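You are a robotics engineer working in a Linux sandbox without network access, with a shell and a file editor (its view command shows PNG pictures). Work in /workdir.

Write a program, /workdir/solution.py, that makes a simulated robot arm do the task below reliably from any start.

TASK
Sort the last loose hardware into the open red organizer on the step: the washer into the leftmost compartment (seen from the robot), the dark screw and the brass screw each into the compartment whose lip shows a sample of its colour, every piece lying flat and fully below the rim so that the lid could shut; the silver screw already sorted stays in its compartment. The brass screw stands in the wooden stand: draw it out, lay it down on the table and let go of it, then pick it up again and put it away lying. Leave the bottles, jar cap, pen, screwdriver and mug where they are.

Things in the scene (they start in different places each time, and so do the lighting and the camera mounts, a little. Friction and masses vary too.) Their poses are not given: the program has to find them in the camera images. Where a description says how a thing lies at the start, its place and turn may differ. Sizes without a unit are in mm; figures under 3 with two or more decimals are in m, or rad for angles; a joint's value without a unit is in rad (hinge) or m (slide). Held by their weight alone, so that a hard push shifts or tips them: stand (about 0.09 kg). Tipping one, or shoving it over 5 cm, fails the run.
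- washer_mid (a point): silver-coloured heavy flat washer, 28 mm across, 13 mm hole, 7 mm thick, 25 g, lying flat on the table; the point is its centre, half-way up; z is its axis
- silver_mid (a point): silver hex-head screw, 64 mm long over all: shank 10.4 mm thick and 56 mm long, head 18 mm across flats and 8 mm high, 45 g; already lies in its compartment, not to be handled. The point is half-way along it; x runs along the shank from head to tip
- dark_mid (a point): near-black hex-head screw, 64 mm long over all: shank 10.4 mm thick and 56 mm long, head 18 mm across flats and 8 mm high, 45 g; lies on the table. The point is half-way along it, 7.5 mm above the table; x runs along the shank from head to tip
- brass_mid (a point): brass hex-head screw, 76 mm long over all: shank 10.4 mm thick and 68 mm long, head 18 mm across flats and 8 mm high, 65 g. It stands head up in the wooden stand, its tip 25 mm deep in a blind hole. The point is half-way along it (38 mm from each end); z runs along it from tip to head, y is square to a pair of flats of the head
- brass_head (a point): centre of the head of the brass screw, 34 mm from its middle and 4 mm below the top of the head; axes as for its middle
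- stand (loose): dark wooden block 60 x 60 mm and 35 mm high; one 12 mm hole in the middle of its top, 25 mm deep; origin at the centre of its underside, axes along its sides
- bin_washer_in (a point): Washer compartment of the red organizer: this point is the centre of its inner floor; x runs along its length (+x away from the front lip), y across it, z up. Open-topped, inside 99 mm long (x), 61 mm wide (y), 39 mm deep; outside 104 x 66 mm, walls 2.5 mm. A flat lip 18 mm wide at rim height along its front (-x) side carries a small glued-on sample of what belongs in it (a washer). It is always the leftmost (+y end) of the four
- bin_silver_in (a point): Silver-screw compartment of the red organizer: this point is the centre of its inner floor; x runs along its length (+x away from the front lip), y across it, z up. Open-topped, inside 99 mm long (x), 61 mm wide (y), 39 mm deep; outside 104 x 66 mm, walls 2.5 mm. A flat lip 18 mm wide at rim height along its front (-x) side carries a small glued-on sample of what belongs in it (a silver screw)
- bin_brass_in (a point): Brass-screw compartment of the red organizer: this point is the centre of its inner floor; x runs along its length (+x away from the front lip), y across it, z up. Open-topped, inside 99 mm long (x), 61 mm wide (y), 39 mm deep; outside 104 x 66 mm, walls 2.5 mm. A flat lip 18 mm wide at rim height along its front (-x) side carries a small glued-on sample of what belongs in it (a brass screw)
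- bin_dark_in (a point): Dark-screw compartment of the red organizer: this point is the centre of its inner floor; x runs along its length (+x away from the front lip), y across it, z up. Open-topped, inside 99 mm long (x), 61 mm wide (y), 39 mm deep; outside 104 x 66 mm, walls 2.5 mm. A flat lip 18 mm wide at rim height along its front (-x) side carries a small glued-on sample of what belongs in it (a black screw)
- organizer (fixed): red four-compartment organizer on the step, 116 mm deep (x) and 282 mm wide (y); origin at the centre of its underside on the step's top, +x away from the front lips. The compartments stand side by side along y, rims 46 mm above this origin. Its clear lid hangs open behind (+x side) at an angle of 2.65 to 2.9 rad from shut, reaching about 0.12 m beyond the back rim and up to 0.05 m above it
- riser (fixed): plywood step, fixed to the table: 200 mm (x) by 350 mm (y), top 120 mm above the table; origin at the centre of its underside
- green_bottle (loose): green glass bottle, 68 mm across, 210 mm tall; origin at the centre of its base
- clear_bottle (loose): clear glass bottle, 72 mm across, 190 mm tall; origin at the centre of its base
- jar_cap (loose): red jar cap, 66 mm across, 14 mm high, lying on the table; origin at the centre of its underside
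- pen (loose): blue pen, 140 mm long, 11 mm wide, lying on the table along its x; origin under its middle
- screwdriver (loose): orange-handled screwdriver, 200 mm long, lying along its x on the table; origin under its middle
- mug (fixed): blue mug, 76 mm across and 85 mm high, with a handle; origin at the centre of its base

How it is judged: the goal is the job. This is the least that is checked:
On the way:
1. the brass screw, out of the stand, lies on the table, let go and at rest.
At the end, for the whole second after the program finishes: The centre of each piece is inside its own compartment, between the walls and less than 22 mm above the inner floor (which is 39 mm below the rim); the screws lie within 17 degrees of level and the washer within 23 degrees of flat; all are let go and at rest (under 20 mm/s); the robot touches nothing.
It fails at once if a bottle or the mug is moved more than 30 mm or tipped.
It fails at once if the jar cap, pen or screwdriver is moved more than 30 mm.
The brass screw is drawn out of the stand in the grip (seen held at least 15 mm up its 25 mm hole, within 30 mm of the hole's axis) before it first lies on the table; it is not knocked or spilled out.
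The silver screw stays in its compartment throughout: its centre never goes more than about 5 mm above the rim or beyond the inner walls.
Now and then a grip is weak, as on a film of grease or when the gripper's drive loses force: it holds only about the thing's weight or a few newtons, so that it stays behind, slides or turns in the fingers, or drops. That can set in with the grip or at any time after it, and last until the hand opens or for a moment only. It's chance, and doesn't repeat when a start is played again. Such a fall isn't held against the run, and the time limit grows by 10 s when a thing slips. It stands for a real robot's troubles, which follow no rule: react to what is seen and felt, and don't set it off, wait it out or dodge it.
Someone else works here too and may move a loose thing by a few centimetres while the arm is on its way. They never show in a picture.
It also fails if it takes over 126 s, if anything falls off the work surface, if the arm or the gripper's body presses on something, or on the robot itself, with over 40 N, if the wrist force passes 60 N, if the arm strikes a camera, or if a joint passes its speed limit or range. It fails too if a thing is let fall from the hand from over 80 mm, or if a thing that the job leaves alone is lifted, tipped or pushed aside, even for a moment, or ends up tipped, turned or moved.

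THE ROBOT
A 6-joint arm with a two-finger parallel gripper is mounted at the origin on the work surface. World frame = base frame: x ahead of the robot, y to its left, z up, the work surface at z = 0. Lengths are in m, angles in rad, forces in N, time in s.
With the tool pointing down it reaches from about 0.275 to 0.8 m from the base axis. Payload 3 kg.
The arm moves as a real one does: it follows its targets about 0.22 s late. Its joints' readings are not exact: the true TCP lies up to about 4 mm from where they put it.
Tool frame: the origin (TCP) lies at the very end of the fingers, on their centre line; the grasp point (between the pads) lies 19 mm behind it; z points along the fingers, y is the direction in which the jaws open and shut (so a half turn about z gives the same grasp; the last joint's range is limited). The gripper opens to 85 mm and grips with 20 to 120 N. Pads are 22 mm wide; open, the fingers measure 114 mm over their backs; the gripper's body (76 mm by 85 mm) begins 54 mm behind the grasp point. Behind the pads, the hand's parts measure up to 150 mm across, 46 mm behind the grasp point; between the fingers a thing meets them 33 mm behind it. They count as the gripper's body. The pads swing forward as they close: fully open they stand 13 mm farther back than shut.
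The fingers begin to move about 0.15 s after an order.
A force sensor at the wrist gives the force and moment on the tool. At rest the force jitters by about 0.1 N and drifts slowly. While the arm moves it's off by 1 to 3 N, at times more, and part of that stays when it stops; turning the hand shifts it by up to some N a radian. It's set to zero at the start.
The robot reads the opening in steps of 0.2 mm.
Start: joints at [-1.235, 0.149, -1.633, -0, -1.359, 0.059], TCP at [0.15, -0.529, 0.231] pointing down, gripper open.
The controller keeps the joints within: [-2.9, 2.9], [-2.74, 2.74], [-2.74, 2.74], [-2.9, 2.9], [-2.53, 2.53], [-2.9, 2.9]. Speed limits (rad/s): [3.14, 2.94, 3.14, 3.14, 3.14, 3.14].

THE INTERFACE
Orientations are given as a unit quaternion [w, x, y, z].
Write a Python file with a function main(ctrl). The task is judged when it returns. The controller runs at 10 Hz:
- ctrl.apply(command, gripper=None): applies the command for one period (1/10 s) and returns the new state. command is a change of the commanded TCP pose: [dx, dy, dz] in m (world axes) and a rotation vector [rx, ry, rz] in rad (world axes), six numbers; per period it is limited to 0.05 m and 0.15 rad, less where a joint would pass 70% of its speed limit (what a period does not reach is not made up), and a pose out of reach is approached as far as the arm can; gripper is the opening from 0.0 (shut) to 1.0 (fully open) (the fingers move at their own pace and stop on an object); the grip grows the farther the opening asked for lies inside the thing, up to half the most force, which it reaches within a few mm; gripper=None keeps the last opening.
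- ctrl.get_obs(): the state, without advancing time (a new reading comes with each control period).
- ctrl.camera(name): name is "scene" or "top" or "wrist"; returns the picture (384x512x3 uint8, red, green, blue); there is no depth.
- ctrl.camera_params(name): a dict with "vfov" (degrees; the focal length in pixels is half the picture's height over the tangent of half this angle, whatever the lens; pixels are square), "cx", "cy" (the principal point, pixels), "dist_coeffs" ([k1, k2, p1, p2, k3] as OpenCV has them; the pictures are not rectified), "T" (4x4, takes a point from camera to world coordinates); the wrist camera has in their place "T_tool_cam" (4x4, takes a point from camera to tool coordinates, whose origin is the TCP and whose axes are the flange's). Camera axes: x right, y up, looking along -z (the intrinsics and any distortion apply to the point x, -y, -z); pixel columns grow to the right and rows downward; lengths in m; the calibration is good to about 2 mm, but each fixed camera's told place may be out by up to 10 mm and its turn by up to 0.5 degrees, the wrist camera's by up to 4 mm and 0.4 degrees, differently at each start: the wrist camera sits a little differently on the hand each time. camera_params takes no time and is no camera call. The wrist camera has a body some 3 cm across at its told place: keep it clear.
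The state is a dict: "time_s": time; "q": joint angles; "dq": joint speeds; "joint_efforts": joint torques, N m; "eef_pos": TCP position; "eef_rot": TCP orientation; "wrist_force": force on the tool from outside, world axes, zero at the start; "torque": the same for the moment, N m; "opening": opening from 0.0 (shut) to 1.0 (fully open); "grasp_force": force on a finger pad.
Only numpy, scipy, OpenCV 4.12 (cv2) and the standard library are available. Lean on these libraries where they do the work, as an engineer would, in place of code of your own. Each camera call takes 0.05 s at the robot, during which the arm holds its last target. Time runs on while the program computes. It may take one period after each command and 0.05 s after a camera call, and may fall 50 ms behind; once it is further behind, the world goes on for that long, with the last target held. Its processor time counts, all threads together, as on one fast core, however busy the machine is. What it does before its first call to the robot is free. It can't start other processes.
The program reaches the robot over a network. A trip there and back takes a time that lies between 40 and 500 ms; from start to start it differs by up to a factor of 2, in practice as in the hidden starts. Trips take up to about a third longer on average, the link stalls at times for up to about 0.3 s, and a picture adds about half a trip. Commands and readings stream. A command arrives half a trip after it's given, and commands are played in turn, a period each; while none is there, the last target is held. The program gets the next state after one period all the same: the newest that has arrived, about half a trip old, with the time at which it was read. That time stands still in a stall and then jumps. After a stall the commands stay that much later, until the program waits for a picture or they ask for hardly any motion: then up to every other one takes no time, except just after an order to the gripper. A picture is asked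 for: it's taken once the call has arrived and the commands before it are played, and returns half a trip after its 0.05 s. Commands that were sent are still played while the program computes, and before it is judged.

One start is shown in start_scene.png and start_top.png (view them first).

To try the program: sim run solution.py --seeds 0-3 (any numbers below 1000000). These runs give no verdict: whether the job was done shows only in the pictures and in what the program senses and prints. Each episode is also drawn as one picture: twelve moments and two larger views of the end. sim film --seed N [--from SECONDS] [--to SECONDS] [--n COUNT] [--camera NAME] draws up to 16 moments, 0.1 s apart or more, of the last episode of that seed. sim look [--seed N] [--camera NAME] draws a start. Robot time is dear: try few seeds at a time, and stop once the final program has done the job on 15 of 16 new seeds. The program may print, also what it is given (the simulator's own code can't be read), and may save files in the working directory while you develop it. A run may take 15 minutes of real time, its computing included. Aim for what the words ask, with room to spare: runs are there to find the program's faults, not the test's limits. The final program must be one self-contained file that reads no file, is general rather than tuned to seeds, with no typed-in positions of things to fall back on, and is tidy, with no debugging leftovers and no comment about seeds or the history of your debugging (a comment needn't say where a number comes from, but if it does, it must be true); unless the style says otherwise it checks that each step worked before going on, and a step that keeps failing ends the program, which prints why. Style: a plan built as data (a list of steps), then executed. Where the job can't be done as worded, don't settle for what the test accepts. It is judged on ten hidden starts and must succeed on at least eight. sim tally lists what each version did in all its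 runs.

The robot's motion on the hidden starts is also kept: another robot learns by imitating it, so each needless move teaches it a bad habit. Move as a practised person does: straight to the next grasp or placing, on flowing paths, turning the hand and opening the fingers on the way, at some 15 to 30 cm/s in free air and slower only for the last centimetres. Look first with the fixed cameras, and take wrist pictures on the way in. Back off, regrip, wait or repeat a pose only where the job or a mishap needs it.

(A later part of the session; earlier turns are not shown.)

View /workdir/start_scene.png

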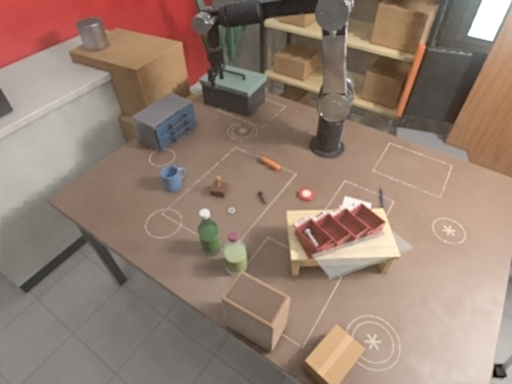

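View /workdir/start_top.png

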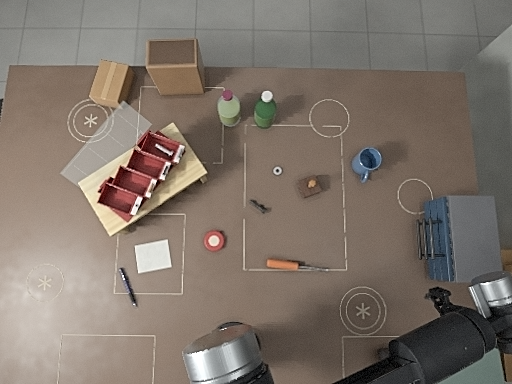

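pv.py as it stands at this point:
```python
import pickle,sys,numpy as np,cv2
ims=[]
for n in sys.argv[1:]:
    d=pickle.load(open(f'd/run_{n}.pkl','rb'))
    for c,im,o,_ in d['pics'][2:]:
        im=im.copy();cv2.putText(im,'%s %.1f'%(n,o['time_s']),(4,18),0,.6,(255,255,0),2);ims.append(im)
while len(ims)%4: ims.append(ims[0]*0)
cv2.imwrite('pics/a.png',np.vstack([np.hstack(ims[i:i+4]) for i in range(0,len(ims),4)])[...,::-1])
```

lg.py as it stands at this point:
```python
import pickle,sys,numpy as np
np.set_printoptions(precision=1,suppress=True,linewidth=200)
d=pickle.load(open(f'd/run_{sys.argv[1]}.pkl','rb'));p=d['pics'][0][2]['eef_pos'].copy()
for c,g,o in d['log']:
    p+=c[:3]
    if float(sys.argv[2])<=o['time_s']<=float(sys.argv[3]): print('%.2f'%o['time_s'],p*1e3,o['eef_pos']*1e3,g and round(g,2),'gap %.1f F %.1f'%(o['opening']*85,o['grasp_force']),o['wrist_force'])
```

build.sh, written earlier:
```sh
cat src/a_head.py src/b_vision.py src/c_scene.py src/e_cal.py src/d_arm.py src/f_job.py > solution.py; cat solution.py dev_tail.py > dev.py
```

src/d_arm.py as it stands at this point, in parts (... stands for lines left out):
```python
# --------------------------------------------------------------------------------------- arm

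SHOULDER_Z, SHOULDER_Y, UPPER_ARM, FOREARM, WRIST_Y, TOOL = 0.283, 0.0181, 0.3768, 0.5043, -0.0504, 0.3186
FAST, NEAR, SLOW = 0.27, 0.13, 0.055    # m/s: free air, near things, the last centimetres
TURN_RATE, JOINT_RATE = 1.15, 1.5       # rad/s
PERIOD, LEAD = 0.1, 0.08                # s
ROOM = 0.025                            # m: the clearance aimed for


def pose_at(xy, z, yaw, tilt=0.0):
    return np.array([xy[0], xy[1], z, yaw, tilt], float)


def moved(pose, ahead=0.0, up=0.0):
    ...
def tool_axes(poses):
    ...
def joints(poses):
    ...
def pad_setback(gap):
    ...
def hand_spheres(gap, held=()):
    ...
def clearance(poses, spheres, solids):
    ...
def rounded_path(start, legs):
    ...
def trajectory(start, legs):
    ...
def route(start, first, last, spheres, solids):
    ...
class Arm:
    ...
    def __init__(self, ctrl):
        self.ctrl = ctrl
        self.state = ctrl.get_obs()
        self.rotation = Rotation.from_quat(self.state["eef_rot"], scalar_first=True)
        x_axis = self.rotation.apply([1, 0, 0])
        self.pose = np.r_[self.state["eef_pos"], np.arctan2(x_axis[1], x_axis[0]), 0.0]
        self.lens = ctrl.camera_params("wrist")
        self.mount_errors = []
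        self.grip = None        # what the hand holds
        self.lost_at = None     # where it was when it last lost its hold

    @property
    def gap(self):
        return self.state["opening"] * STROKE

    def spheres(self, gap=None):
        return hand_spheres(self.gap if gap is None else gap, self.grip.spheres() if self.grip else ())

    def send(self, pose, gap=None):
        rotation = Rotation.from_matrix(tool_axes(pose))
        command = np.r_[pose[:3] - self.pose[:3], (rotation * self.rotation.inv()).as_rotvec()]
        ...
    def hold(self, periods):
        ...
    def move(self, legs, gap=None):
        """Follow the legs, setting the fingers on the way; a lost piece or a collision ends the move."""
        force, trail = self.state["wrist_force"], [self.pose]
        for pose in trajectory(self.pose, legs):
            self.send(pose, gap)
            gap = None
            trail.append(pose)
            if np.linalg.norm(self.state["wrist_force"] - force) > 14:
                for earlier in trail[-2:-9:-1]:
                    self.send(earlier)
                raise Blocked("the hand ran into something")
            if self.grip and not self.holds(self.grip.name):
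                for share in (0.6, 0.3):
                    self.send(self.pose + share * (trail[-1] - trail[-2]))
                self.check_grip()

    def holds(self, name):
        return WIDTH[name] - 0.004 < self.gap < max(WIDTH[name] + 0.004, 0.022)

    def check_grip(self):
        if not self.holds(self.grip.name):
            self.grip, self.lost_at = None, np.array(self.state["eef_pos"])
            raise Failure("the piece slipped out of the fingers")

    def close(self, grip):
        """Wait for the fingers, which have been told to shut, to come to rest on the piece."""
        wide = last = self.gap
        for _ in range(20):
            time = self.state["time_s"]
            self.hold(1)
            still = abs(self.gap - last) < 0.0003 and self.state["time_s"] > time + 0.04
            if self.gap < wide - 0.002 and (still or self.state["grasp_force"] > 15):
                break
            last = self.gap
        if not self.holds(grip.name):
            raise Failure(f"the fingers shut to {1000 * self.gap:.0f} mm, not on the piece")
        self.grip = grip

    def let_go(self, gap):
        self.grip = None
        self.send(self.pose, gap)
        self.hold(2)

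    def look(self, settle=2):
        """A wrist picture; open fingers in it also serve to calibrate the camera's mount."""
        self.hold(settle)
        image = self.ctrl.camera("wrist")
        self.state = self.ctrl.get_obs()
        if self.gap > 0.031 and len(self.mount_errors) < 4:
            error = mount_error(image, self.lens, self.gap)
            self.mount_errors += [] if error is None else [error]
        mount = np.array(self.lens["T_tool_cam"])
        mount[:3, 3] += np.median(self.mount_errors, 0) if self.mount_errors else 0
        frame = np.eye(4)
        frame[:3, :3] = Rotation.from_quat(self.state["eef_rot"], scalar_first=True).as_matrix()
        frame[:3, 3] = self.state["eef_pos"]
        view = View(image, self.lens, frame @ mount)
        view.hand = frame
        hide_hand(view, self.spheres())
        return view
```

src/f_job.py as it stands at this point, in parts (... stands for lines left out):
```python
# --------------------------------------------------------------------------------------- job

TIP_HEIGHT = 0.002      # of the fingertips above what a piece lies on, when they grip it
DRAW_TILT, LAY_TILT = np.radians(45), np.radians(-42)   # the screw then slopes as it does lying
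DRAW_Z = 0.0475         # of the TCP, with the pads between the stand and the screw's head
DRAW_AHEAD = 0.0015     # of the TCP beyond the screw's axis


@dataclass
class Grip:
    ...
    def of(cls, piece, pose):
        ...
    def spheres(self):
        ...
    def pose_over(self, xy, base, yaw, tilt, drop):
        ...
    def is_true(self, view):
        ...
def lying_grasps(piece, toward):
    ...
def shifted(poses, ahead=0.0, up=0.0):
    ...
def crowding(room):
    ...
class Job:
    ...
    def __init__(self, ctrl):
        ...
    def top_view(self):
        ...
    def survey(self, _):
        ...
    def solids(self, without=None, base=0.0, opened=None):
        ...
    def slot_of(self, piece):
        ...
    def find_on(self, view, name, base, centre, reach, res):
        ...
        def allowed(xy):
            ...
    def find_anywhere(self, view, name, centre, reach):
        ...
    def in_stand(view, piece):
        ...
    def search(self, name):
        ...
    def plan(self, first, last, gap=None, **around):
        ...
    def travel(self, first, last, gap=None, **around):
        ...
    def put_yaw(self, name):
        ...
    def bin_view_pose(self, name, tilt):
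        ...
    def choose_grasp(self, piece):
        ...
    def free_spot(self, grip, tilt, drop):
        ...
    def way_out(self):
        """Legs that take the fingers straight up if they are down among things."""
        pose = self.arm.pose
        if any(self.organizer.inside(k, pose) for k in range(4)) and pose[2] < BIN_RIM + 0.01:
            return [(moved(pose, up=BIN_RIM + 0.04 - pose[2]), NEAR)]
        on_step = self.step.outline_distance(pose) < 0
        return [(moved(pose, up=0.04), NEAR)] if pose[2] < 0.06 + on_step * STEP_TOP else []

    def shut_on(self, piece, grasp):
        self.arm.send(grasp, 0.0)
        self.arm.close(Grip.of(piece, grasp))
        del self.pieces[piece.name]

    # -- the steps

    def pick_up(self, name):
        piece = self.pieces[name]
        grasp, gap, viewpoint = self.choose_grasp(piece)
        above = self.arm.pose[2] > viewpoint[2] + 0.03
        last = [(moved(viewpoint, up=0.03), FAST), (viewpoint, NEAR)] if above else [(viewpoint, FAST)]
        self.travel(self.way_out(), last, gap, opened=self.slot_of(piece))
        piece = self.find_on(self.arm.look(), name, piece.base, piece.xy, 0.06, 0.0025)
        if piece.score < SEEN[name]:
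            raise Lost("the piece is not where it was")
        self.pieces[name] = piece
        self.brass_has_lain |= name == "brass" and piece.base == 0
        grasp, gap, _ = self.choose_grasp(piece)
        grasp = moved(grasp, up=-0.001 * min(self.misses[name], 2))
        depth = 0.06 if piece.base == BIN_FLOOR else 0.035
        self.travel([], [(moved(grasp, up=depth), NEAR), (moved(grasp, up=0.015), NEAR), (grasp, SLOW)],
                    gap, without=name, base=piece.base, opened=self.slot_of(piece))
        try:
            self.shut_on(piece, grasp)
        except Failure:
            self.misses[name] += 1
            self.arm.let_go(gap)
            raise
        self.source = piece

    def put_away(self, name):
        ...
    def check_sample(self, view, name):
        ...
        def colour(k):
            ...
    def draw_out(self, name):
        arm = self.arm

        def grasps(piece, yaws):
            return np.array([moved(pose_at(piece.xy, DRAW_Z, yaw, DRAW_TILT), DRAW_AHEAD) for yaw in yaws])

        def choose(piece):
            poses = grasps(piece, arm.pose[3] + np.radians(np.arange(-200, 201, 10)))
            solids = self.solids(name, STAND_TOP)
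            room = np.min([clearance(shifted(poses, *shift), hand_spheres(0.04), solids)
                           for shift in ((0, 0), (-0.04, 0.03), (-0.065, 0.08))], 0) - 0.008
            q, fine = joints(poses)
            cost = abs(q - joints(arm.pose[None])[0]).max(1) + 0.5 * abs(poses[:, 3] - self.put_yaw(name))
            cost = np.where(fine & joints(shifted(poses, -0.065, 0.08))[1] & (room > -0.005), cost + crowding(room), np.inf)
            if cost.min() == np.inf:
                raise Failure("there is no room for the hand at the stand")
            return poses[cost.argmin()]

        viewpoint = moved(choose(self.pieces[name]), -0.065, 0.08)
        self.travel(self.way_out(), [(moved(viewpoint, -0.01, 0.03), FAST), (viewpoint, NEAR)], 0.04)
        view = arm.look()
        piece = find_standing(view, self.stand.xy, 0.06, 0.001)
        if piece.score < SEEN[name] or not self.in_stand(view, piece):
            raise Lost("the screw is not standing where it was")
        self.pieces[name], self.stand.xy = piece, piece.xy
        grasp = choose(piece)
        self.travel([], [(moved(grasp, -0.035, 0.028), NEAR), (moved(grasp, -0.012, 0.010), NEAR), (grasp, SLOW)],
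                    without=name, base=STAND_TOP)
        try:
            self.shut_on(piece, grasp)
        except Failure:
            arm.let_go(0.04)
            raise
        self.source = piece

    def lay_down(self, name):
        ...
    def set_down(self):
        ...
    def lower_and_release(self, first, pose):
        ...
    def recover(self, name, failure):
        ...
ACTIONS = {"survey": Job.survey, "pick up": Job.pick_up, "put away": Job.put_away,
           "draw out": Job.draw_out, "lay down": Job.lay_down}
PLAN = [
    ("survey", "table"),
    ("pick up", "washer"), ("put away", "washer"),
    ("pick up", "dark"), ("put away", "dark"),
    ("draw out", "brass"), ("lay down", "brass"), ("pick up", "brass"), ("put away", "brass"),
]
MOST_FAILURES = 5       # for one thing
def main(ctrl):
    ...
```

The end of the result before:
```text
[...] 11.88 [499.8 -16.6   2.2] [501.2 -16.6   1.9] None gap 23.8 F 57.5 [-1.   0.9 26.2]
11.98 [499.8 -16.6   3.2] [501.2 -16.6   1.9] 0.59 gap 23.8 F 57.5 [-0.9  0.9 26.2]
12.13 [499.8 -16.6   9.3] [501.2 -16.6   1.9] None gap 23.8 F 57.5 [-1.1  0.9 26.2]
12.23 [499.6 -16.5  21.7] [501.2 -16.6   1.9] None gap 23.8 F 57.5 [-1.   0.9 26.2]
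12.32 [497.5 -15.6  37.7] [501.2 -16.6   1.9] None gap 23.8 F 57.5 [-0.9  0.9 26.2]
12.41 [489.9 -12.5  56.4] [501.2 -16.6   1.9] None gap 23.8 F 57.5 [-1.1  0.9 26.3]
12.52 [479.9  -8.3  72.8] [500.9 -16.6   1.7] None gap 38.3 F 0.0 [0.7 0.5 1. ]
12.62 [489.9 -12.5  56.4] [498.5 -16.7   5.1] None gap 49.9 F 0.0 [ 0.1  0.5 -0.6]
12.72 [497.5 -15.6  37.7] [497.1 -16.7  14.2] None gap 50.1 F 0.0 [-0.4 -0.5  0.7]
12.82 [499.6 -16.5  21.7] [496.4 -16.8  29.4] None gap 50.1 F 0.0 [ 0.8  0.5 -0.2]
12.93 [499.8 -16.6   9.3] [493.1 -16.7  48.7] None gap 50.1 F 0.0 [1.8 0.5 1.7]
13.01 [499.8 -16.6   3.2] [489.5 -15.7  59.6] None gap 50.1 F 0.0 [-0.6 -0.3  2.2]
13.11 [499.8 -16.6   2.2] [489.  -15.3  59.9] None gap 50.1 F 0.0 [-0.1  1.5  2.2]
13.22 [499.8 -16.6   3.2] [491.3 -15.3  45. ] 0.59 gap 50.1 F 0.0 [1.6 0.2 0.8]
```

```bash
cd /workdir; python3 - <<'E'
s=open('src/d_arm.py').read()
s=s.replace('''        force, trail = self.state["wrist_force"], [self.pose]
''','''        limit, trail = max(14, self.contact_force() + 8), [self.pose]
''').replace('''if np.linalg.norm(self.state["wrist_force"] - force) > 14:''','if self.contact_force() > limit:')
s=s.replace('''    def spheres(self, gap=None):''','''    def contact_force(self):
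        return np.linalg.norm(self.state["wrist_force"] - self.free_force)

    def spheres(self, gap=None):''')
s=s.replace('''        self.mount_errors = []
''','''        self.mount_errors = []
        self.free_force = self.state["wrist_force"]     # the reading when nothing is touched
''')
s=s.replace('''        self.state = self.ctrl.get_obs()
        if self.gap''','''        self.state = self.ctrl.get_obs()
        self.free_force = self.state["wrist_force"]
        if self.gap''')
s=s.replace('''        return WIDTH[name] - 0.004 < self.gap < max(WIDTH[name] + 0.004, 0.022)
''','''        """The fingers press on something, or stand wider than they were told to."""
        return self.state["grasp_force"] > 3 or self.gap > WIDTH[name] - SQUEEZE + 0.001
''')
a=s.index("    def close(");b=s.index("    def let_go")
s=s[:a]+'''    def close(self, grip):
        """Shut the fingers on a piece and check that they come to rest on it."""
        wide = last = self.gap
        self.send(self.pose, WIDTH[grip.name] - SQUEEZE)
        for _ in range(20):
            time = self.state["time_s"]
            self.hold(1)
            still = abs(self.gap - last) < 0.0003 and self.state["time_s"] > time + 0.04
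            if self.gap < wide - 0.002 and (still or self.state["grasp_force"] > 10):
                break
            last = self.gap
        if not self.holds(grip.name) or self.gap > WIDTH[grip.name] + 0.012:
            raise Failure(f"the fingers shut to {1000 * self.gap:.0f} mm, not on the piece")
        self.grip = grip

'''+s[b:]
s=s.replace("ROOM = 0.025 ","SQUEEZE = 0.0045                        # m: how far inside a piece the fingers are sent\nROOM = 0.025 ")
open('src/d_arm.py','w').write(s)
s=open('src/f_job.py').read()
s=s.replace("TIP_HEIGHT = 0.002 ","TIP_HEIGHT = 0.0013")
s=s.replace('''    def shut_on(self, piece, grasp):
        self.arm.send(grasp, 0.0)
        self.arm.close(Grip.of(piece, grasp))
        del self.pieces[piece.name]
''','''    def shut_on(self, piece, grasp, gap):
        try:
            self.arm.close(Grip.of(piece, grasp))
        except Failure:
            self.misses[piece.name] += 1
            self.arm.let_go(gap)
            raise
        self.source = self.pieces.pop(piece.name)
''')
s=s.replace('''        try:
            self.shut_on(piece, grasp)
        except Failure:
            self.misses[name] += 1
            self.arm.let_go(gap)
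            raise
        self.source = piece
''','''        self.shut_on(piece, grasp, gap)
''').replace('''        try:
            self.shut_on(piece, grasp)
        except Failure:
            arm.let_go(0.04)
            raise
        self.source = piece
''','''        self.shut_on(piece, grasp, 0.04)
''')
open('src/f_job.py','w').write(s)
E
sh build.sh; sim run dev.py --seeds 0-1; python3 pv.py 08192 85739
```

View /workdir/pics/a.png

```text
seed 0: ran (48.38 s, 0.31 s of it while the program computed)
  peaks (forces smoothed over 0.04 s; joint_speed as a share of its limit): {'wrist_N': 20.24, 'joint_speed': 0.47}
  printed:
       . ('brass', array([ 0.535, -0.294]), 0, 0.0, 0.14)
       . ('washer', array([ 0.514, -0.128]), 0, 0.0, 0.66)
       . ('dark', array([ 0.424, -0.164]), 96, 0.0, 0.39)
    1.0 survey table [ 0.15  -0.529  0.231 -1.294  0.   ] gap 85.0 F 0
       . ('washer', array([ 0.513, -0.13 ]), 0, 0.0, 0.73)
    7.1 pick up washer [ 0.513 -0.13   0.001 -0.533  0.   ] gap 24.5 F 44
       . ('washer', array([0.497, 0.291]), 0, 0.127, 1.53)
    13.8 put away washer [ 0.493  0.278  0.212 -0.359  0.   ] gap 36.0 F 0
       . ('dark', array([ 0.42 , -0.163]), 272, 0.0, 0.41)
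    19.4 pick up dark [ 0.42  -0.158  0.001  1.606  0.   ] gap 7.9 F 57
       . ('dark', array([0.579, 0.187]), 216, 0.127, 0.19)
    26.5 put away dark [0.591 0.182 0.212 1.222 0.   ] gap 18.5 F 0
       . ('brass', array([ 0.535, -0.294]), 0, 0.0, 0.32)
    32.4 draw out brass [ 0.536 -0.292  0.048  1.222  0.785] gap 7.6 F 59
    35.7 lay down brass [ 0.55  -0.18   0.009  1.222 -0.733] gap 7.4 F 59
       . ('brass', array([ 0.55 , -0.182]), 250, 0.0, 0.34)
    40.0 pick up brass [ 0.552 -0.178  0.001  1.222  0.   ] gap 7.6 F 59
       . ('brass', array([0.655, 0.177]), 250, 0.127, 0.45)
    46.9 put away brass [0.644 0.143 0.212 1.222 0.   ] gap 18.5 F 0
    All three pieces lie in their compartments.
    log 08192
seed 1: ran (41.23 s, 0.72 s of it while the program computed)
  peaks (forces smoothed over 0.04 s; joint_speed as a share of its limit): {'wrist_N': 18.48, 'joint_speed': 0.47}
  printed:
       . ('brass', array([ 0.466, -0.259]), 0, 0.0, 0.22)
       . ('washer', array([ 0.499, -0.021]), 0, 0.0, 0.55)
       . ('dark', array([ 0.569, -0.224]), 120, 0.0, 0.44)
    0.9 survey table [ 0.15  -0.529  0.231 -1.294  0.   ] gap 85.0 F 0
       . ('washer', array([ 0.5  , -0.018]), 0, 0.0, 0.65)
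    6.9 pick up washer [ 0.5   -0.018  0.001 -0.391  0.   ] gap 24.5 F 44
       . ('washer', array([0.386, 0.346]), 0, 0.127, 1.16)
    13.4 put away washer [ 0.384  0.333  0.212 -0.217  0.   ] gap 36.0 F 0
       . ('dark', array([ 0.575, -0.219]), 124, 0.0, 0.35)
    19.1 pick up dark [ 0.577 -0.223  0.001  2.164  0.   ] gap 7.6 F 59
    20.2 s, put away dark: the piece slipped out of the fingers
       . ('dark', array([ 0.572, -0.22 ]), 124, 0.0, 0.3)
       . ('dark', array([0.282, 0.108]), 0, 0.12, -9.0)
       . ('dark', array([0.322, 0.148]), 0, 0.127, -9.0)
       . ('dark', array([ 0.572, -0.219]), 122, 0.0, 0.36)
    26.6 pick up dark [ 0.574 -0.223  0.001  2.129  0.   ] gap 8.3 F 42
       . ('dark', array([0.445, 0.32 ]), 84, 0.127, 0.14)
    33.8 s, put away dark: the piece is not lying in its compartment
       . ('dark', array([0.309, 0.231]), 48, 0.0, 0.14)
       . ('dark', array([0.595, 0.301]), 156, 0.12, 0.13)
       . ('dark', array([0.444, 0.319]), 78, 0.127, 0.16)
       . ('dark', array([ 0.335, -0.199]), 84, 0.0, 0.13)
       . ('dark', array([0.385, 0.425]), 60, 0.12, 0.13)
       . ('dark', array([0.517, 0.327]), 12, 0.127, 0.43)
    38.9 s, pick up dark: there is no room for the hand at the piece
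    38.9 s, pick up dark: there is no room for the hand at the piece
    38.9 s, pick up dark: there is no room for the hand at the piece
    Stopping: 'pick up dark' cannot be done.
    log 85739
seed 0 drawn, picture: /workdir/pics/film_33_0.png
seed 1 drawn, picture: /workdir/pics/film_33_1.png
2 run
```

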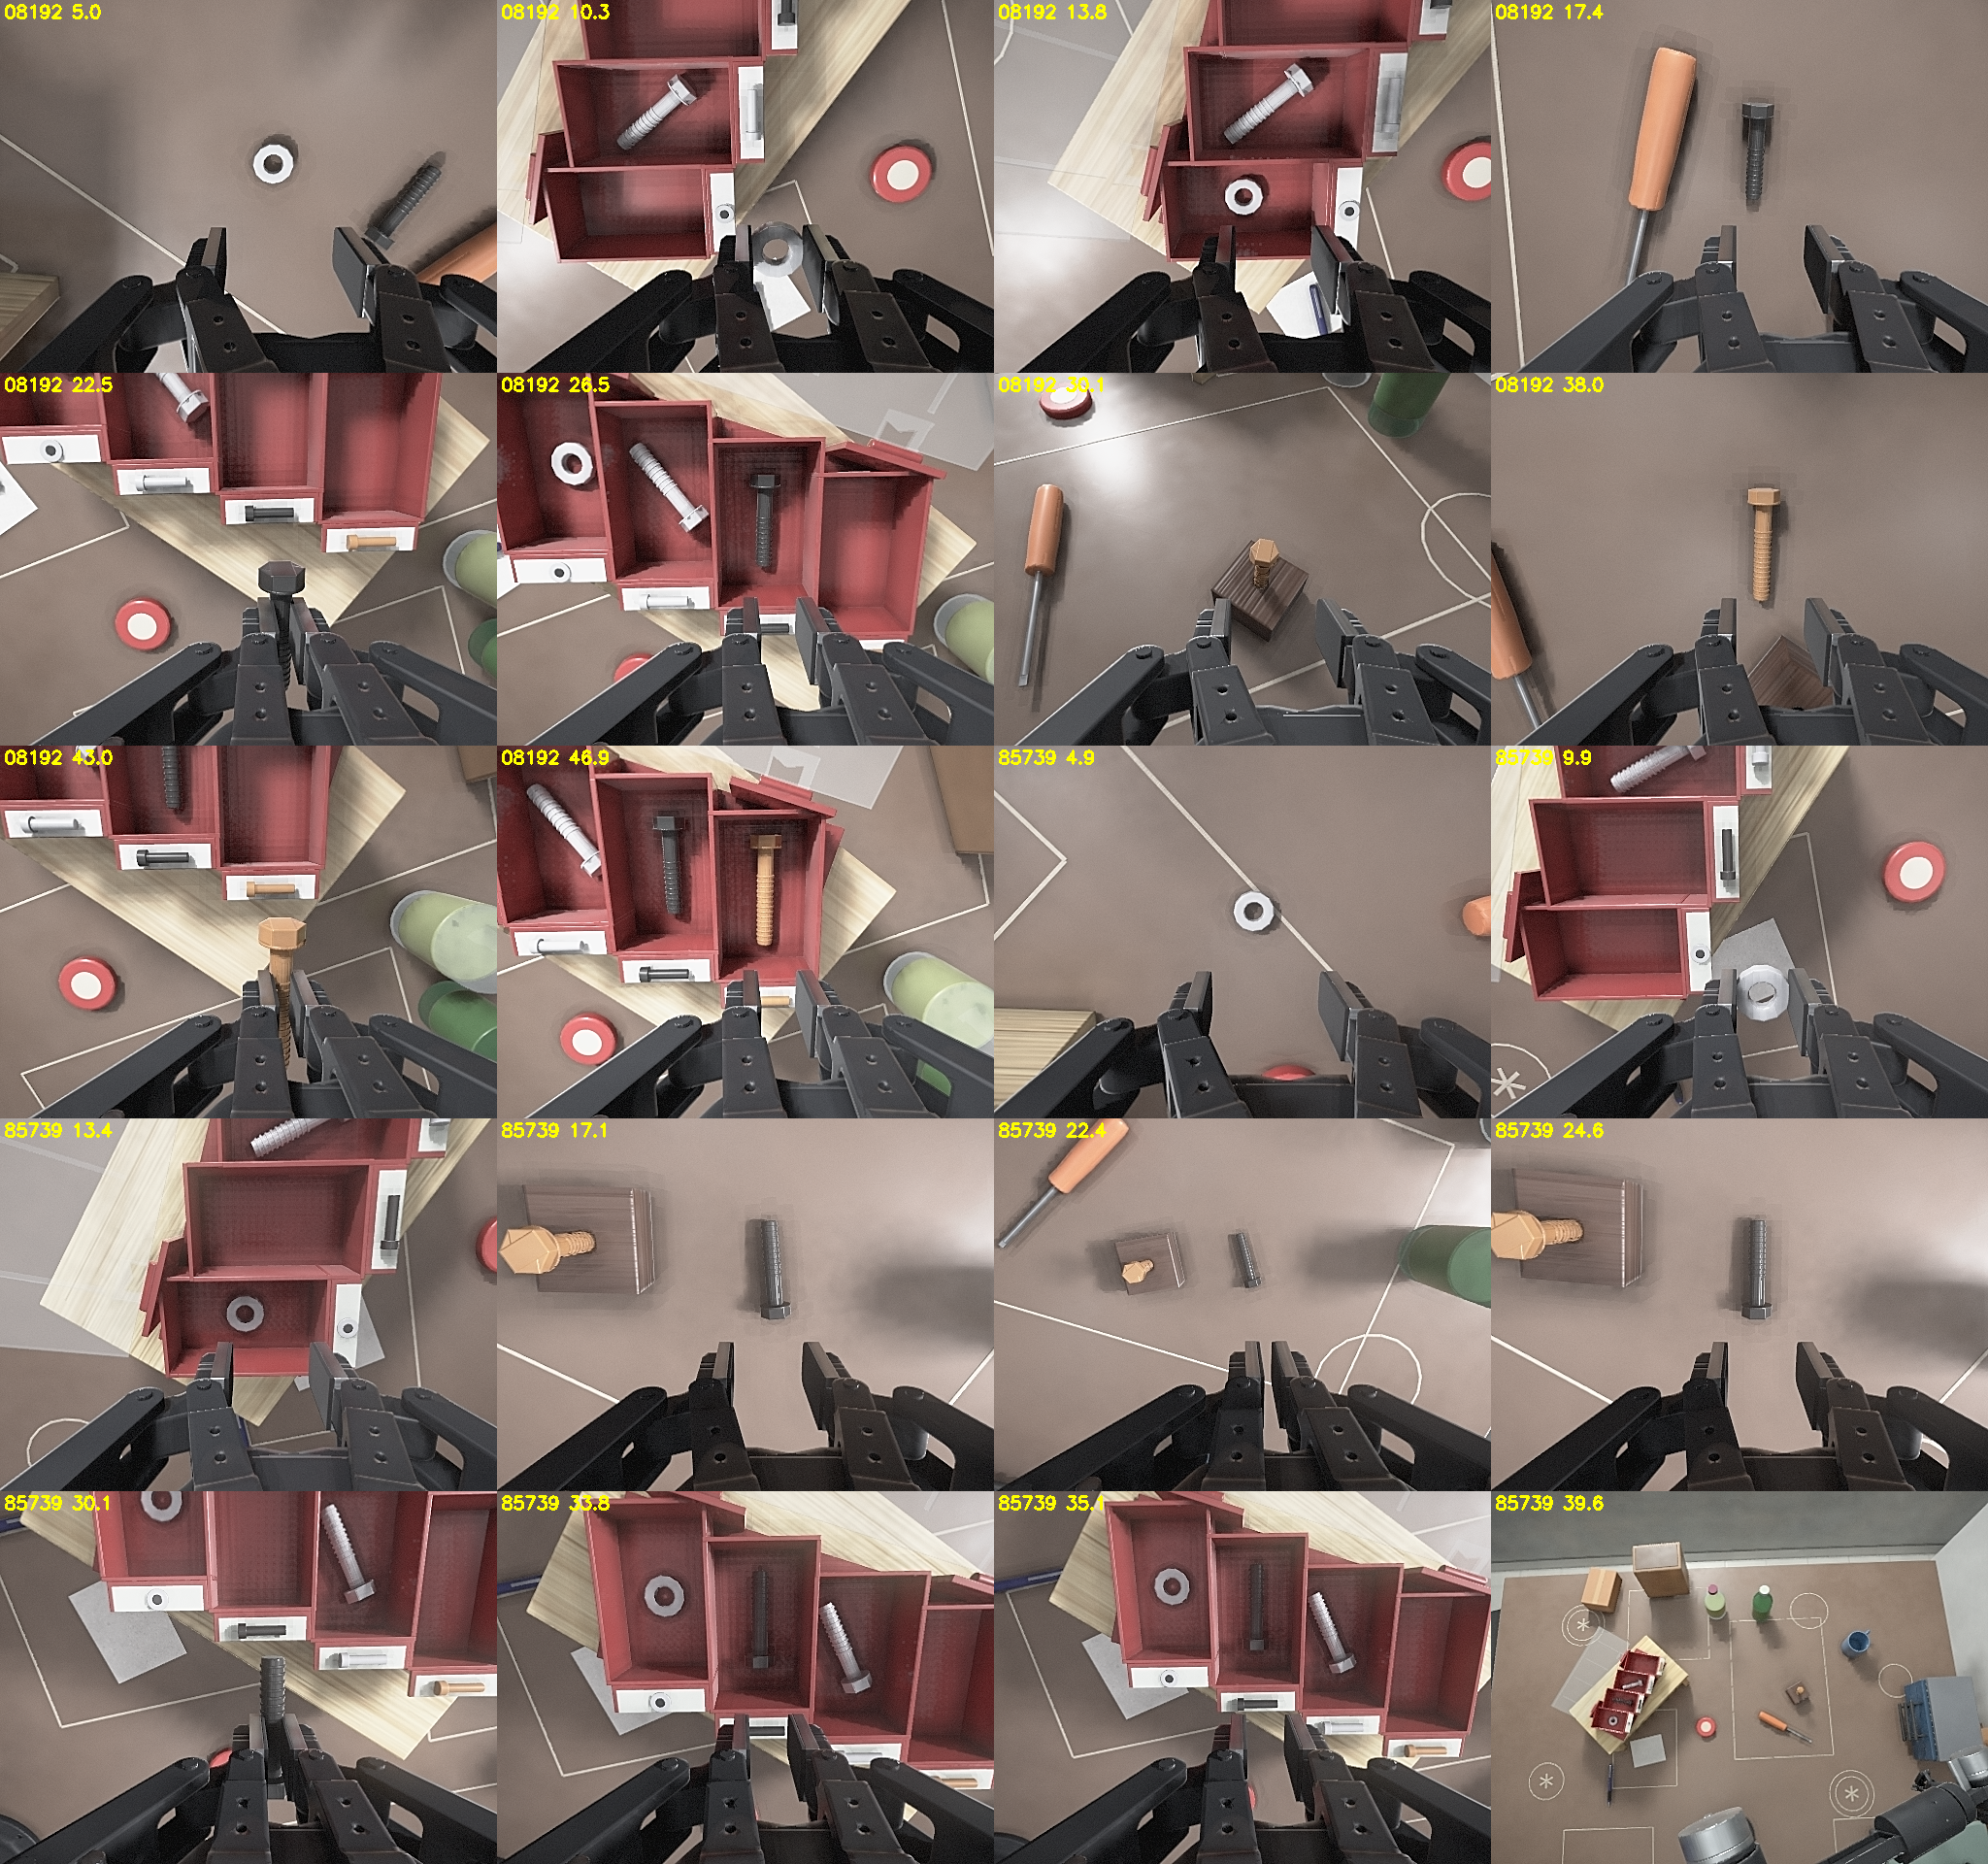

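```bash
cd /workdir; python3 lg.py 85739 18.2 20.8; echo; python3 lg.py 85739 25.8 27.6; echo;python3 lg.py 08192 31 36.5; sim tally
```

View /workdir/pics/film_33_0.png

```text
18.21 [ 577.4 -223.2    0.9] [ 578.1 -226.6   30.7] None gap 32.3 F 0.0 [-0.3  1.5  0.1]
18.25 [ 577.4 -223.2    1.3] [ 577.9 -225.5   26.2] None gap 32.3 F 0.0 [-0.3  1.1  0.8]
18.39 [ 577.4 -223.2    1.3] [ 577.5 -224.    13.2] None gap 32.3 F 0.0 [ 0.3  0.7 -0.2]
18.52 [ 577.4 -223.2    1.3] [ 577.4 -223.4    6.1] 0.07 gap 32.3 F 0.0 [-0.8  1.1  0.3]
18.62 [ 577.4 -223.2    1.3] [ 577.4 -223.4    3.4] None gap 32.3 F 0.0 [-0.4  1.  -0.1]
18.72 [ 577.4 -223.2    1.3] [ 577.5 -223.4    2.4] None gap 32.3 F 0.0 [-0.5  0.6  0.1]
18.79 [ 577.4 -223.2    1.3] [ 577.6 -223.4    2.2] None gap 32.3 F 0.0 [-0.6  0.7  0.1]
18.92 [ 577.4 -223.2    1.3] [ 577.6 -223.4    2.2] None gap 30.0 F 0.0 [-0.5  0.5  0. ]
19.02 [ 577.4 -223.2    1.3] [ 577.6 -223.3    2. ] None gap 15.5 F 0.0 [-0.5  0.5 -0.1]
19.08 [ 577.4 -223.2    1.3] [ 577.7 -223.4    2.1] None gap 7.6 F 58.6 [-0.1  0.4  5. ]
19.22 [ 577.4 -223.2    2.3] [ 577.6 -223.4    2.1] None gap 7.6 F 58.7 [0.3 0.2 5.3]
19.32 [ 577.4 -223.2    8.4] [ 577.6 -223.3    2. ] None gap 7.6 F 58.8 [-0.3  0.6  2.1]
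19.41 [ 577.2 -222.8   20.7] [ 577.6 -223.3    2. ] None gap 10.2 F 3.6 [-0.3  0.5 -0.3]
19.52 [ 575.7 -218.6   35.7] [ 577.5 -223.3    2. ] None gap 10.2 F 3.0 [-0.4  0.5 -0.2]
19.57 [ 570.7 -204.5   49.4] [ 577.6 -223.4    2. ] None gap 10.2 F 2.9 [-0.3  0.6 -0.2]
19.72 [ 562.6 -181.4   60.8] [ 577.6 -223.3    2. ] None gap 10.2 F 2.9 [-0.4  0.6 -0.2]
19.82 [ 553.8 -156.6   70.8] [ 576.  -222.8    3.8] None gap 10.2 F 2.8 [ 0.1  0.2 -1.3]
19.89 [ 545.4 -132.9   81. ] [ 574.6 -221.9   10.8] None gap 9.2 F 0.0 [-0.8  1.3 -0.5]
19.95 [ 537.1 -109.3   91.3] [ 575.1 -220.5   19.4] None gap 6.0 F 0.0 [-0.4  0.2 -0.4]
20.11 [532.1 -95.2  97.5] [ 572.3 -206.1   43.6] None gap 6.0 F 0.0 [-1.2  0.5 -0.3]
20.22 [529.6 -88.2 100.6] [ 565.4 -186.2   56.6] None gap 6.0 F 0.0 [-1.2  2.1  0.8]
20.30 [529.6 -88.2 101.6] [ 559.3 -168.5   65.5] None gap 6.0 F 0.0 [-0.8  0.3 -0.6]
20.42 [529.6 -88.2 107.7] [ 550.2 -142.4   77.5] None gap 6.0 F 0.0 [-0.1  1.7 -1. ]
20.51 [529.7 -88.5 120.1] [ 543.3 -122.8   86.4] None gap 6.0 F 0.0 [0.3 1.8 0.7]
20.60 [530.9 -91.9 135.5] [ 537.9 -107.4   93.6] None gap 6.0 F 0.0 [-1.6  0.4 -0.5]
20.68 [ 535.2 -103.9  151.7] [534.6 -97.9  98.1] None gap 6.0 F 0.0 [-1.3  1.   0.9]
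20.80 [ 542.4 -124.2  167.7] [531.9 -91.5 102. ] None gap 6.0 F 0.0 [-0.7  0.6 -0.3]

25.82 [ 574.3 -223.     1.3] [ 574.7 -224.1   20.3] None gap 32.3 F 0.0 [-1.3  1.4 -0.2]
25.87 [ 574.3 -223.     1.3] [ 574.4 -223.8   15.8] None gap 32.3 F 0.0 [-0.3  1.3 -0.1]
26.02 [ 574.3 -223.     1.3] [ 574.2 -223.5    6.5] 0.07 gap 32.3 F 0.0 [-0.7  0.6  0.3]
26.07 [ 574.3 -223.     1.3] [ 574.2 -223.5    4.5] None gap 32.3 F 0.0 [ 0.1  0.6 -0. ]
26.22 [ 574.3 -223.     1.3] [ 574.3 -223.5    2.5] None gap 32.3 F 0.0 [-0.5  0.9 -0.1]
26.29 [ 574.3 -223.     1.3] [ 574.4 -223.5    2.3] None gap 32.3 F 0.0 [-0.5  0.9 -0. ]
26.42 [ 574.3 -223.     1.3] [ 574.5 -223.5    2.2] None gap 31.9 F 0.0 [-0.7  0.8 -0.1]
26.50 [ 574.3 -223.     1.3] [ 574.4 -223.5    2.1] None gap 20.3 F 0.0 [-0.6  0.9 -0.2]
26.58 [ 574.3 -223.     1.3] [ 574.4 -223.5    2.1] None gap 8.3 F 41.8 [-1.8  1.5  5.3]
26.67 [ 574.3 -223.     2.3] [ 574.5 -223.5    2.1] None gap 7.6 F 58.7 [0.  0.7 5.4]
26.79 [ 574.3 -223.     8.4] [ 574.5 -223.5    2.1] None gap 7.6 F 58.7 [0.  0.8 5.4]
26.80 [ 574.2 -222.6   20.7] [ 574.5 -223.5    2.1] None gap 7.6 F 58.7 [-0.1  0.7  5.4]
27.00 [ 572.7 -218.4   35.7] [ 574.5 -223.6    2.1] None gap 7.6 F 58.7 [0.1 0.6 5.4]
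27.10 [ 567.8 -204.2   49.4] [ 574.5 -223.5    2.1] None gap 7.6 F 58.7 [0.  0.7 5.3]
27.22 [ 559.8 -181.1   60.9] [ 574.5 -223.5    2.1] None gap 7.6 F 58.7 [0.1 0.7 5.3]
27.32 [ 551.1 -156.2   70.9] [ 574.3 -223.4    2.3] None gap 7.6 F 58.6 [-0.4  0.6 -0.8]
27.38 [ 542.9 -132.5   81.1] [ 572.5 -222.9    5.1] None gap 7.6 F 58.6 [-0.8  1.2 -0.9]
27.52 [ 534.7 -108.9   91.4] [ 572.2 -219.2   24.3] None gap 7.6 F 58.6 [ 0.1 -0.8  0. ]

31.02 [ 532.9 -299.9   54.3] [ 518.1 -345.2  109.8] None gap 39.9 F 0.0 [-1.2 -0.6 -0.3]
31.12 [ 534.5 -295.5   50.5] [ 519.9 -337.8   98. ] None gap 39.9 F 0.0 [-0.8 -1.5 -0.7]
31.20 [ 535.4 -292.8   48. ] [ 521.8 -331.9   88.7] None gap 39.9 F 0.0 [-0.8 -0.9 -0.1]
31.32 [ 535.8 -291.8   47.1] [ 525.  -323.1   76.9] None gap 39.9 F 0.0 [-0.  -1.2 -0.9]
31.41 [ 535.7 -292.    47.3] [ 527.7 -315.5   68.8] None gap 39.9 F 0.0 [-0.8 -1.3 -0.1]
31.52 [ 535.7 -292.2   47.5] [ 530.6 -307.    61. ] None gap 39.9 F 0.0 [-1.3 -0.7  0.4]
31.64 [ 535.7 -292.2   47.5] [ 533.3 -299.6   54.7] None gap 39.9 F 0.0 [-0.9 -0.3 -0.1]
31.73 [ 535.7 -292.2   47.5] [ 534.6 -296.    51.5] 0.07 gap 39.9 F 0.0 [-0.6 -0.3  0.1]
31.82 [ 535.7 -292.2   47.5] [ 535.3 -294.    49.7] None gap 39.9 F 0.0 [-0.1 -0.6 -0.3]
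31.82 [ 535.7 -292.2   47.5] [ 535.3 -294.    49.7] None gap 39.9 F 0.0 [-0.1 -0.6 -0.3]
32.03 [ 535.7 -292.2   47.5] [ 535.8 -292.7   48.3] None gap 39.9 F 0.0 [-0.5 -0.9 -0.3]
32.13 [ 535.7 -292.2   47.5] [ 535.8 -292.7   48.2] None gap 39.9 F 0.0 [-0.6 -0.9 -0.3]
32.23 [ 535.7 -292.2   47.5] [ 535.8 -292.6   48.2] None gap 31.6 F 0.0 [-0.6 -0.9 -0.4]
32.29 [ 535.7 -292.2   47.5] [ 535.8 -292.6   48.1] None gap 21.7 F 0.0 [-0.5 -0.9 -0.5]
32.43 [ 535.7 -292.2   47.5] [ 535.8 -292.5   48.2] None gap 7.6 F 58.6 [-0.9 -1.2  4. ]
32.48 [ 535.7 -292.2   47.9] [ 535.8 -292.5   48.2] None gap 7.6 F 58.6 [-0.9 -1.1  4. ]
32.58 [ 535.7 -292.2   50.5] [ 535.8 -292.5   48.2] None gap 7.6 F 58.6 [-0.9 -1.2  4.1]
32.74 [ 535.7 -292.2   55.7] [ 535.8 -292.5   48.2] None gap 7.6 F 58.6 [-0.9 -1.1  4. ]
32.83 [ 535.7 -292.2   62.1] [ 535.8 -292.5   48.2] None gap 7.6 F 58.6 [-0.9 -1.2  4.1]
32.90 [ 535.7 -292.2   70.3] [ 535.8 -292.6   48.2] None gap 7.6 F 58.6 [-1.  -1.1  4.1]
33.03 [ 535.7 -292.2   81.8] [ 535.8 -292.5   48.2] None gap 7.6 F 58.6 [-0.9 -1.3  4.1]
33.12 [ 535.7 -291.8   95.1] [ 535.8 -292.5   48.2] None gap 7.6 F 58.6 [-1.  -1.1  4.1]
33.22 [ 536.1 -288.9  106.8] [ 535.8 -292.6   48.5] None gap 7.6 F 58.6 [ 0.2 -0.9 -1.8]
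33.34 [ 537.  -281.9  112.8] [ 535.2 -291.7   55.3] None gap 7.4 F 58.7 [-0.1 -1.2 -1.2]
33.39 [ 538.1 -272.8  113. ] [ 535.3 -291.7   59.8] None gap 7.4 F 58.7 [-1.7 -0.6 -1. ]
33.49 [ 539.2 -264.1  110.6] [ 535.6 -291.8   70.2] None gap 7.4 F 58.7 [-0.8  0.1 -1.4]
33.59 [ 540.3 -255.6  106.9] [ 536.4 -291.4   82.3] None gap 7.4 F 58.8 [-0.5 -1.4 -1.6]
33.73 [ 541.4 -247.2  101.8] [ 536.3 -288.4   99.7] None gap 7.4 F 58.8 [-1.2 -1.3 -1.4]
33.83 [ 542.5 -238.7   96.2] [ 536.1 -283.8  106.5] None gap 7.4 F 58.8 [ 0.8 -2.3  0.1]
33.93 [ 543.5 -230.2   90.6] [ 536.8 -276.   110.1] None gap 7.4 F 58.8 [ 0.2 -2.1 -0.3]
34.02 [ 544.6 -221.8   85.2] [ 537.3 -268.7  110.6] None gap 7.4 F 58.8 [-1.4 -1.7  1.6]
34.14 [ 545.7 -213.3   79.8] [ 537.7 -258.   107.8] None gap 7.4 F 58.8 [-0.  -2.  -0.6]
34.23 [ 546.7 -204.8   74.3] [ 538.2 -251.5  105.4] None gap 7.4 F 58.8 [-0.5 -1.6 -1. ]
34.33 [ 547.8 -196.4   68.8] [ 538.8 -244.8  101.7] None gap 7.4 F 58.8 [-0.2 -1.5 -1.9]
34.39 [ 548.9 -188.1   62. ] [ 538.8 -240.4   98.4] None gap 7.4 F 58.8 [-2.1 -2.3 -1.2]
34.39 [ 549.7 -181.8   51.4] [ 538.8 -240.4   98.4] None gap 7.4 F 58.8 [-2.1 -2.3 -1.2]
34.59 [ 549.9 -179.6   38.3] [ 539.7 -225.1   89.1] None gap 7.4 F 58.8 [-1.6 -2.2 -1.3]
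34.73 [ 549.9 -180.    27.6] [ 545.1 -214.2   86. ] None gap 7.4 F 58.8 [ 0.4 -0.8  0.4]
34.82 [ 549.8 -180.4   20.7] [ 546.9 -208.3   82.6] None gap 7.4 F 58.8 [-0.5  0.3 -0.3]
34.93 [ 549.8 -180.4   15.4] [ 547.5 -202.    78.9] None gap 7.4 F 58.8 [-0.9 -0.9 -0.5]
35.02 [ 549.8 -180.4   10.8] [ 545.1 -196.    72.3] None gap 7.4 F 58.8 [-0.9 -1.2 -1.9]
35.13 [ 549.8 -180.4    8.3] [ 544.8 -188.4   62.8] None gap 7.4 F 58.8 [ 0.5 -2.7  0.6]
35.20 [ 549.8 -180.4    8.2] [ 546.  -184.5   56. ] None gap 7.4 F 58.8 [-0.7  0.1  0.1]
35.29 [ 549.8 -180.4    8.6] [ 547.  -180.9   45.8] None gap 7.4 F 58.8 [-2.1 -0.7  0.6]
35.42 [ 549.8 -180.4    8.6] [ 547.  -179.9   33.4] None gap 7.4 F 58.8 [-0.7 -1.5 -0.7]
35.48 [ 549.8 -180.4    8.6] [ 546.8 -180.4   29.9] 0.38 gap 7.4 F 58.8 [-2.  -1.4  0.2]
35.63 [ 549.8 -180.4    8.6] [ 548.7 -180.9   18.6] None gap 7.4 F 58.8 [-0.2 -0.7 -0.8]
35.72 [ 549.8 -180.4    8.6] [ 548.9 -181.    14.3] None gap 7.4 F 58.8 [-0.9 -0.5 -0.5]
35.80 [ 549.8 -180.4    9.6] [ 549.1 -181.    11.6] 0.38 gap 7.4 F 58.8 [-0.6 -1.  -0.6]
35.92 [ 549.8 -180.4   15.7] [ 549.4 -181.1   10.1] None gap 7.4 F 58.8 [-1.  -1.1 -0.1]
36.02 [ 549.8 -180.5   28. ] [ 549.7 -181.1    9.8] None gap 12.2 F 0.0 [-0.8 -1.1  0.8]
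36.11 [ 549.4 -181.5   41.8] [ 549.8 -181.1    9.7] None gap 25.6 F 0.0 [-0.8 -1.   0.9]
36.15 [ 548.6 -183.8   52.3] [ 549.8 -181.     9.7] None gap 31.4 F 0.0 [-1.  -1.3  0.9]
36.33 [ 547.5 -186.9   58.8] [ 550.1 -180.3    9.5] None gap 32.3 F 0.0 [-0.6 -1.   0.5]
36.42 [ 546.4 -189.9   63.2] [ 550.1 -180.3    9.6] None gap 32.3 F 0.0 [-1.  -0.9 -0. ]
version 1, grab.py: 8 runs, on seeds 0-7; peak wrist force 0 N, highest fall 0 mm, largest shift of a thing to be left alone 0 mm
version 2, grab.py: 16 runs, on seeds 0-15; peak wrist force 0 N, highest fall 0 mm, largest shift of a thing to be left alone 0 mm
version 3, ex1.py: 1 runs, on seeds 0; peak wrist force 43 N, highest fall 0 mm, largest shift of a thing to be left alone 0 mm
version 4, ex2.py: 4 runs, on seeds 3-6; peak wrist force 17 N, highest fall 0 mm, largest shift of a thing to be left alone 0 mm
version 5, dev.py: 2 runs, on seeds 0-1; peak wrist force 26 N, highest fall 0 mm, largest shift of a thing to be left alone 0 mm
version 6, dev.py: 2 runs, on seeds 0-1; peak wrist force 20 N, highest fall 2 mm, largest shift of a thing to be left alone 0 mm
The program as it stands hasn't run.
```

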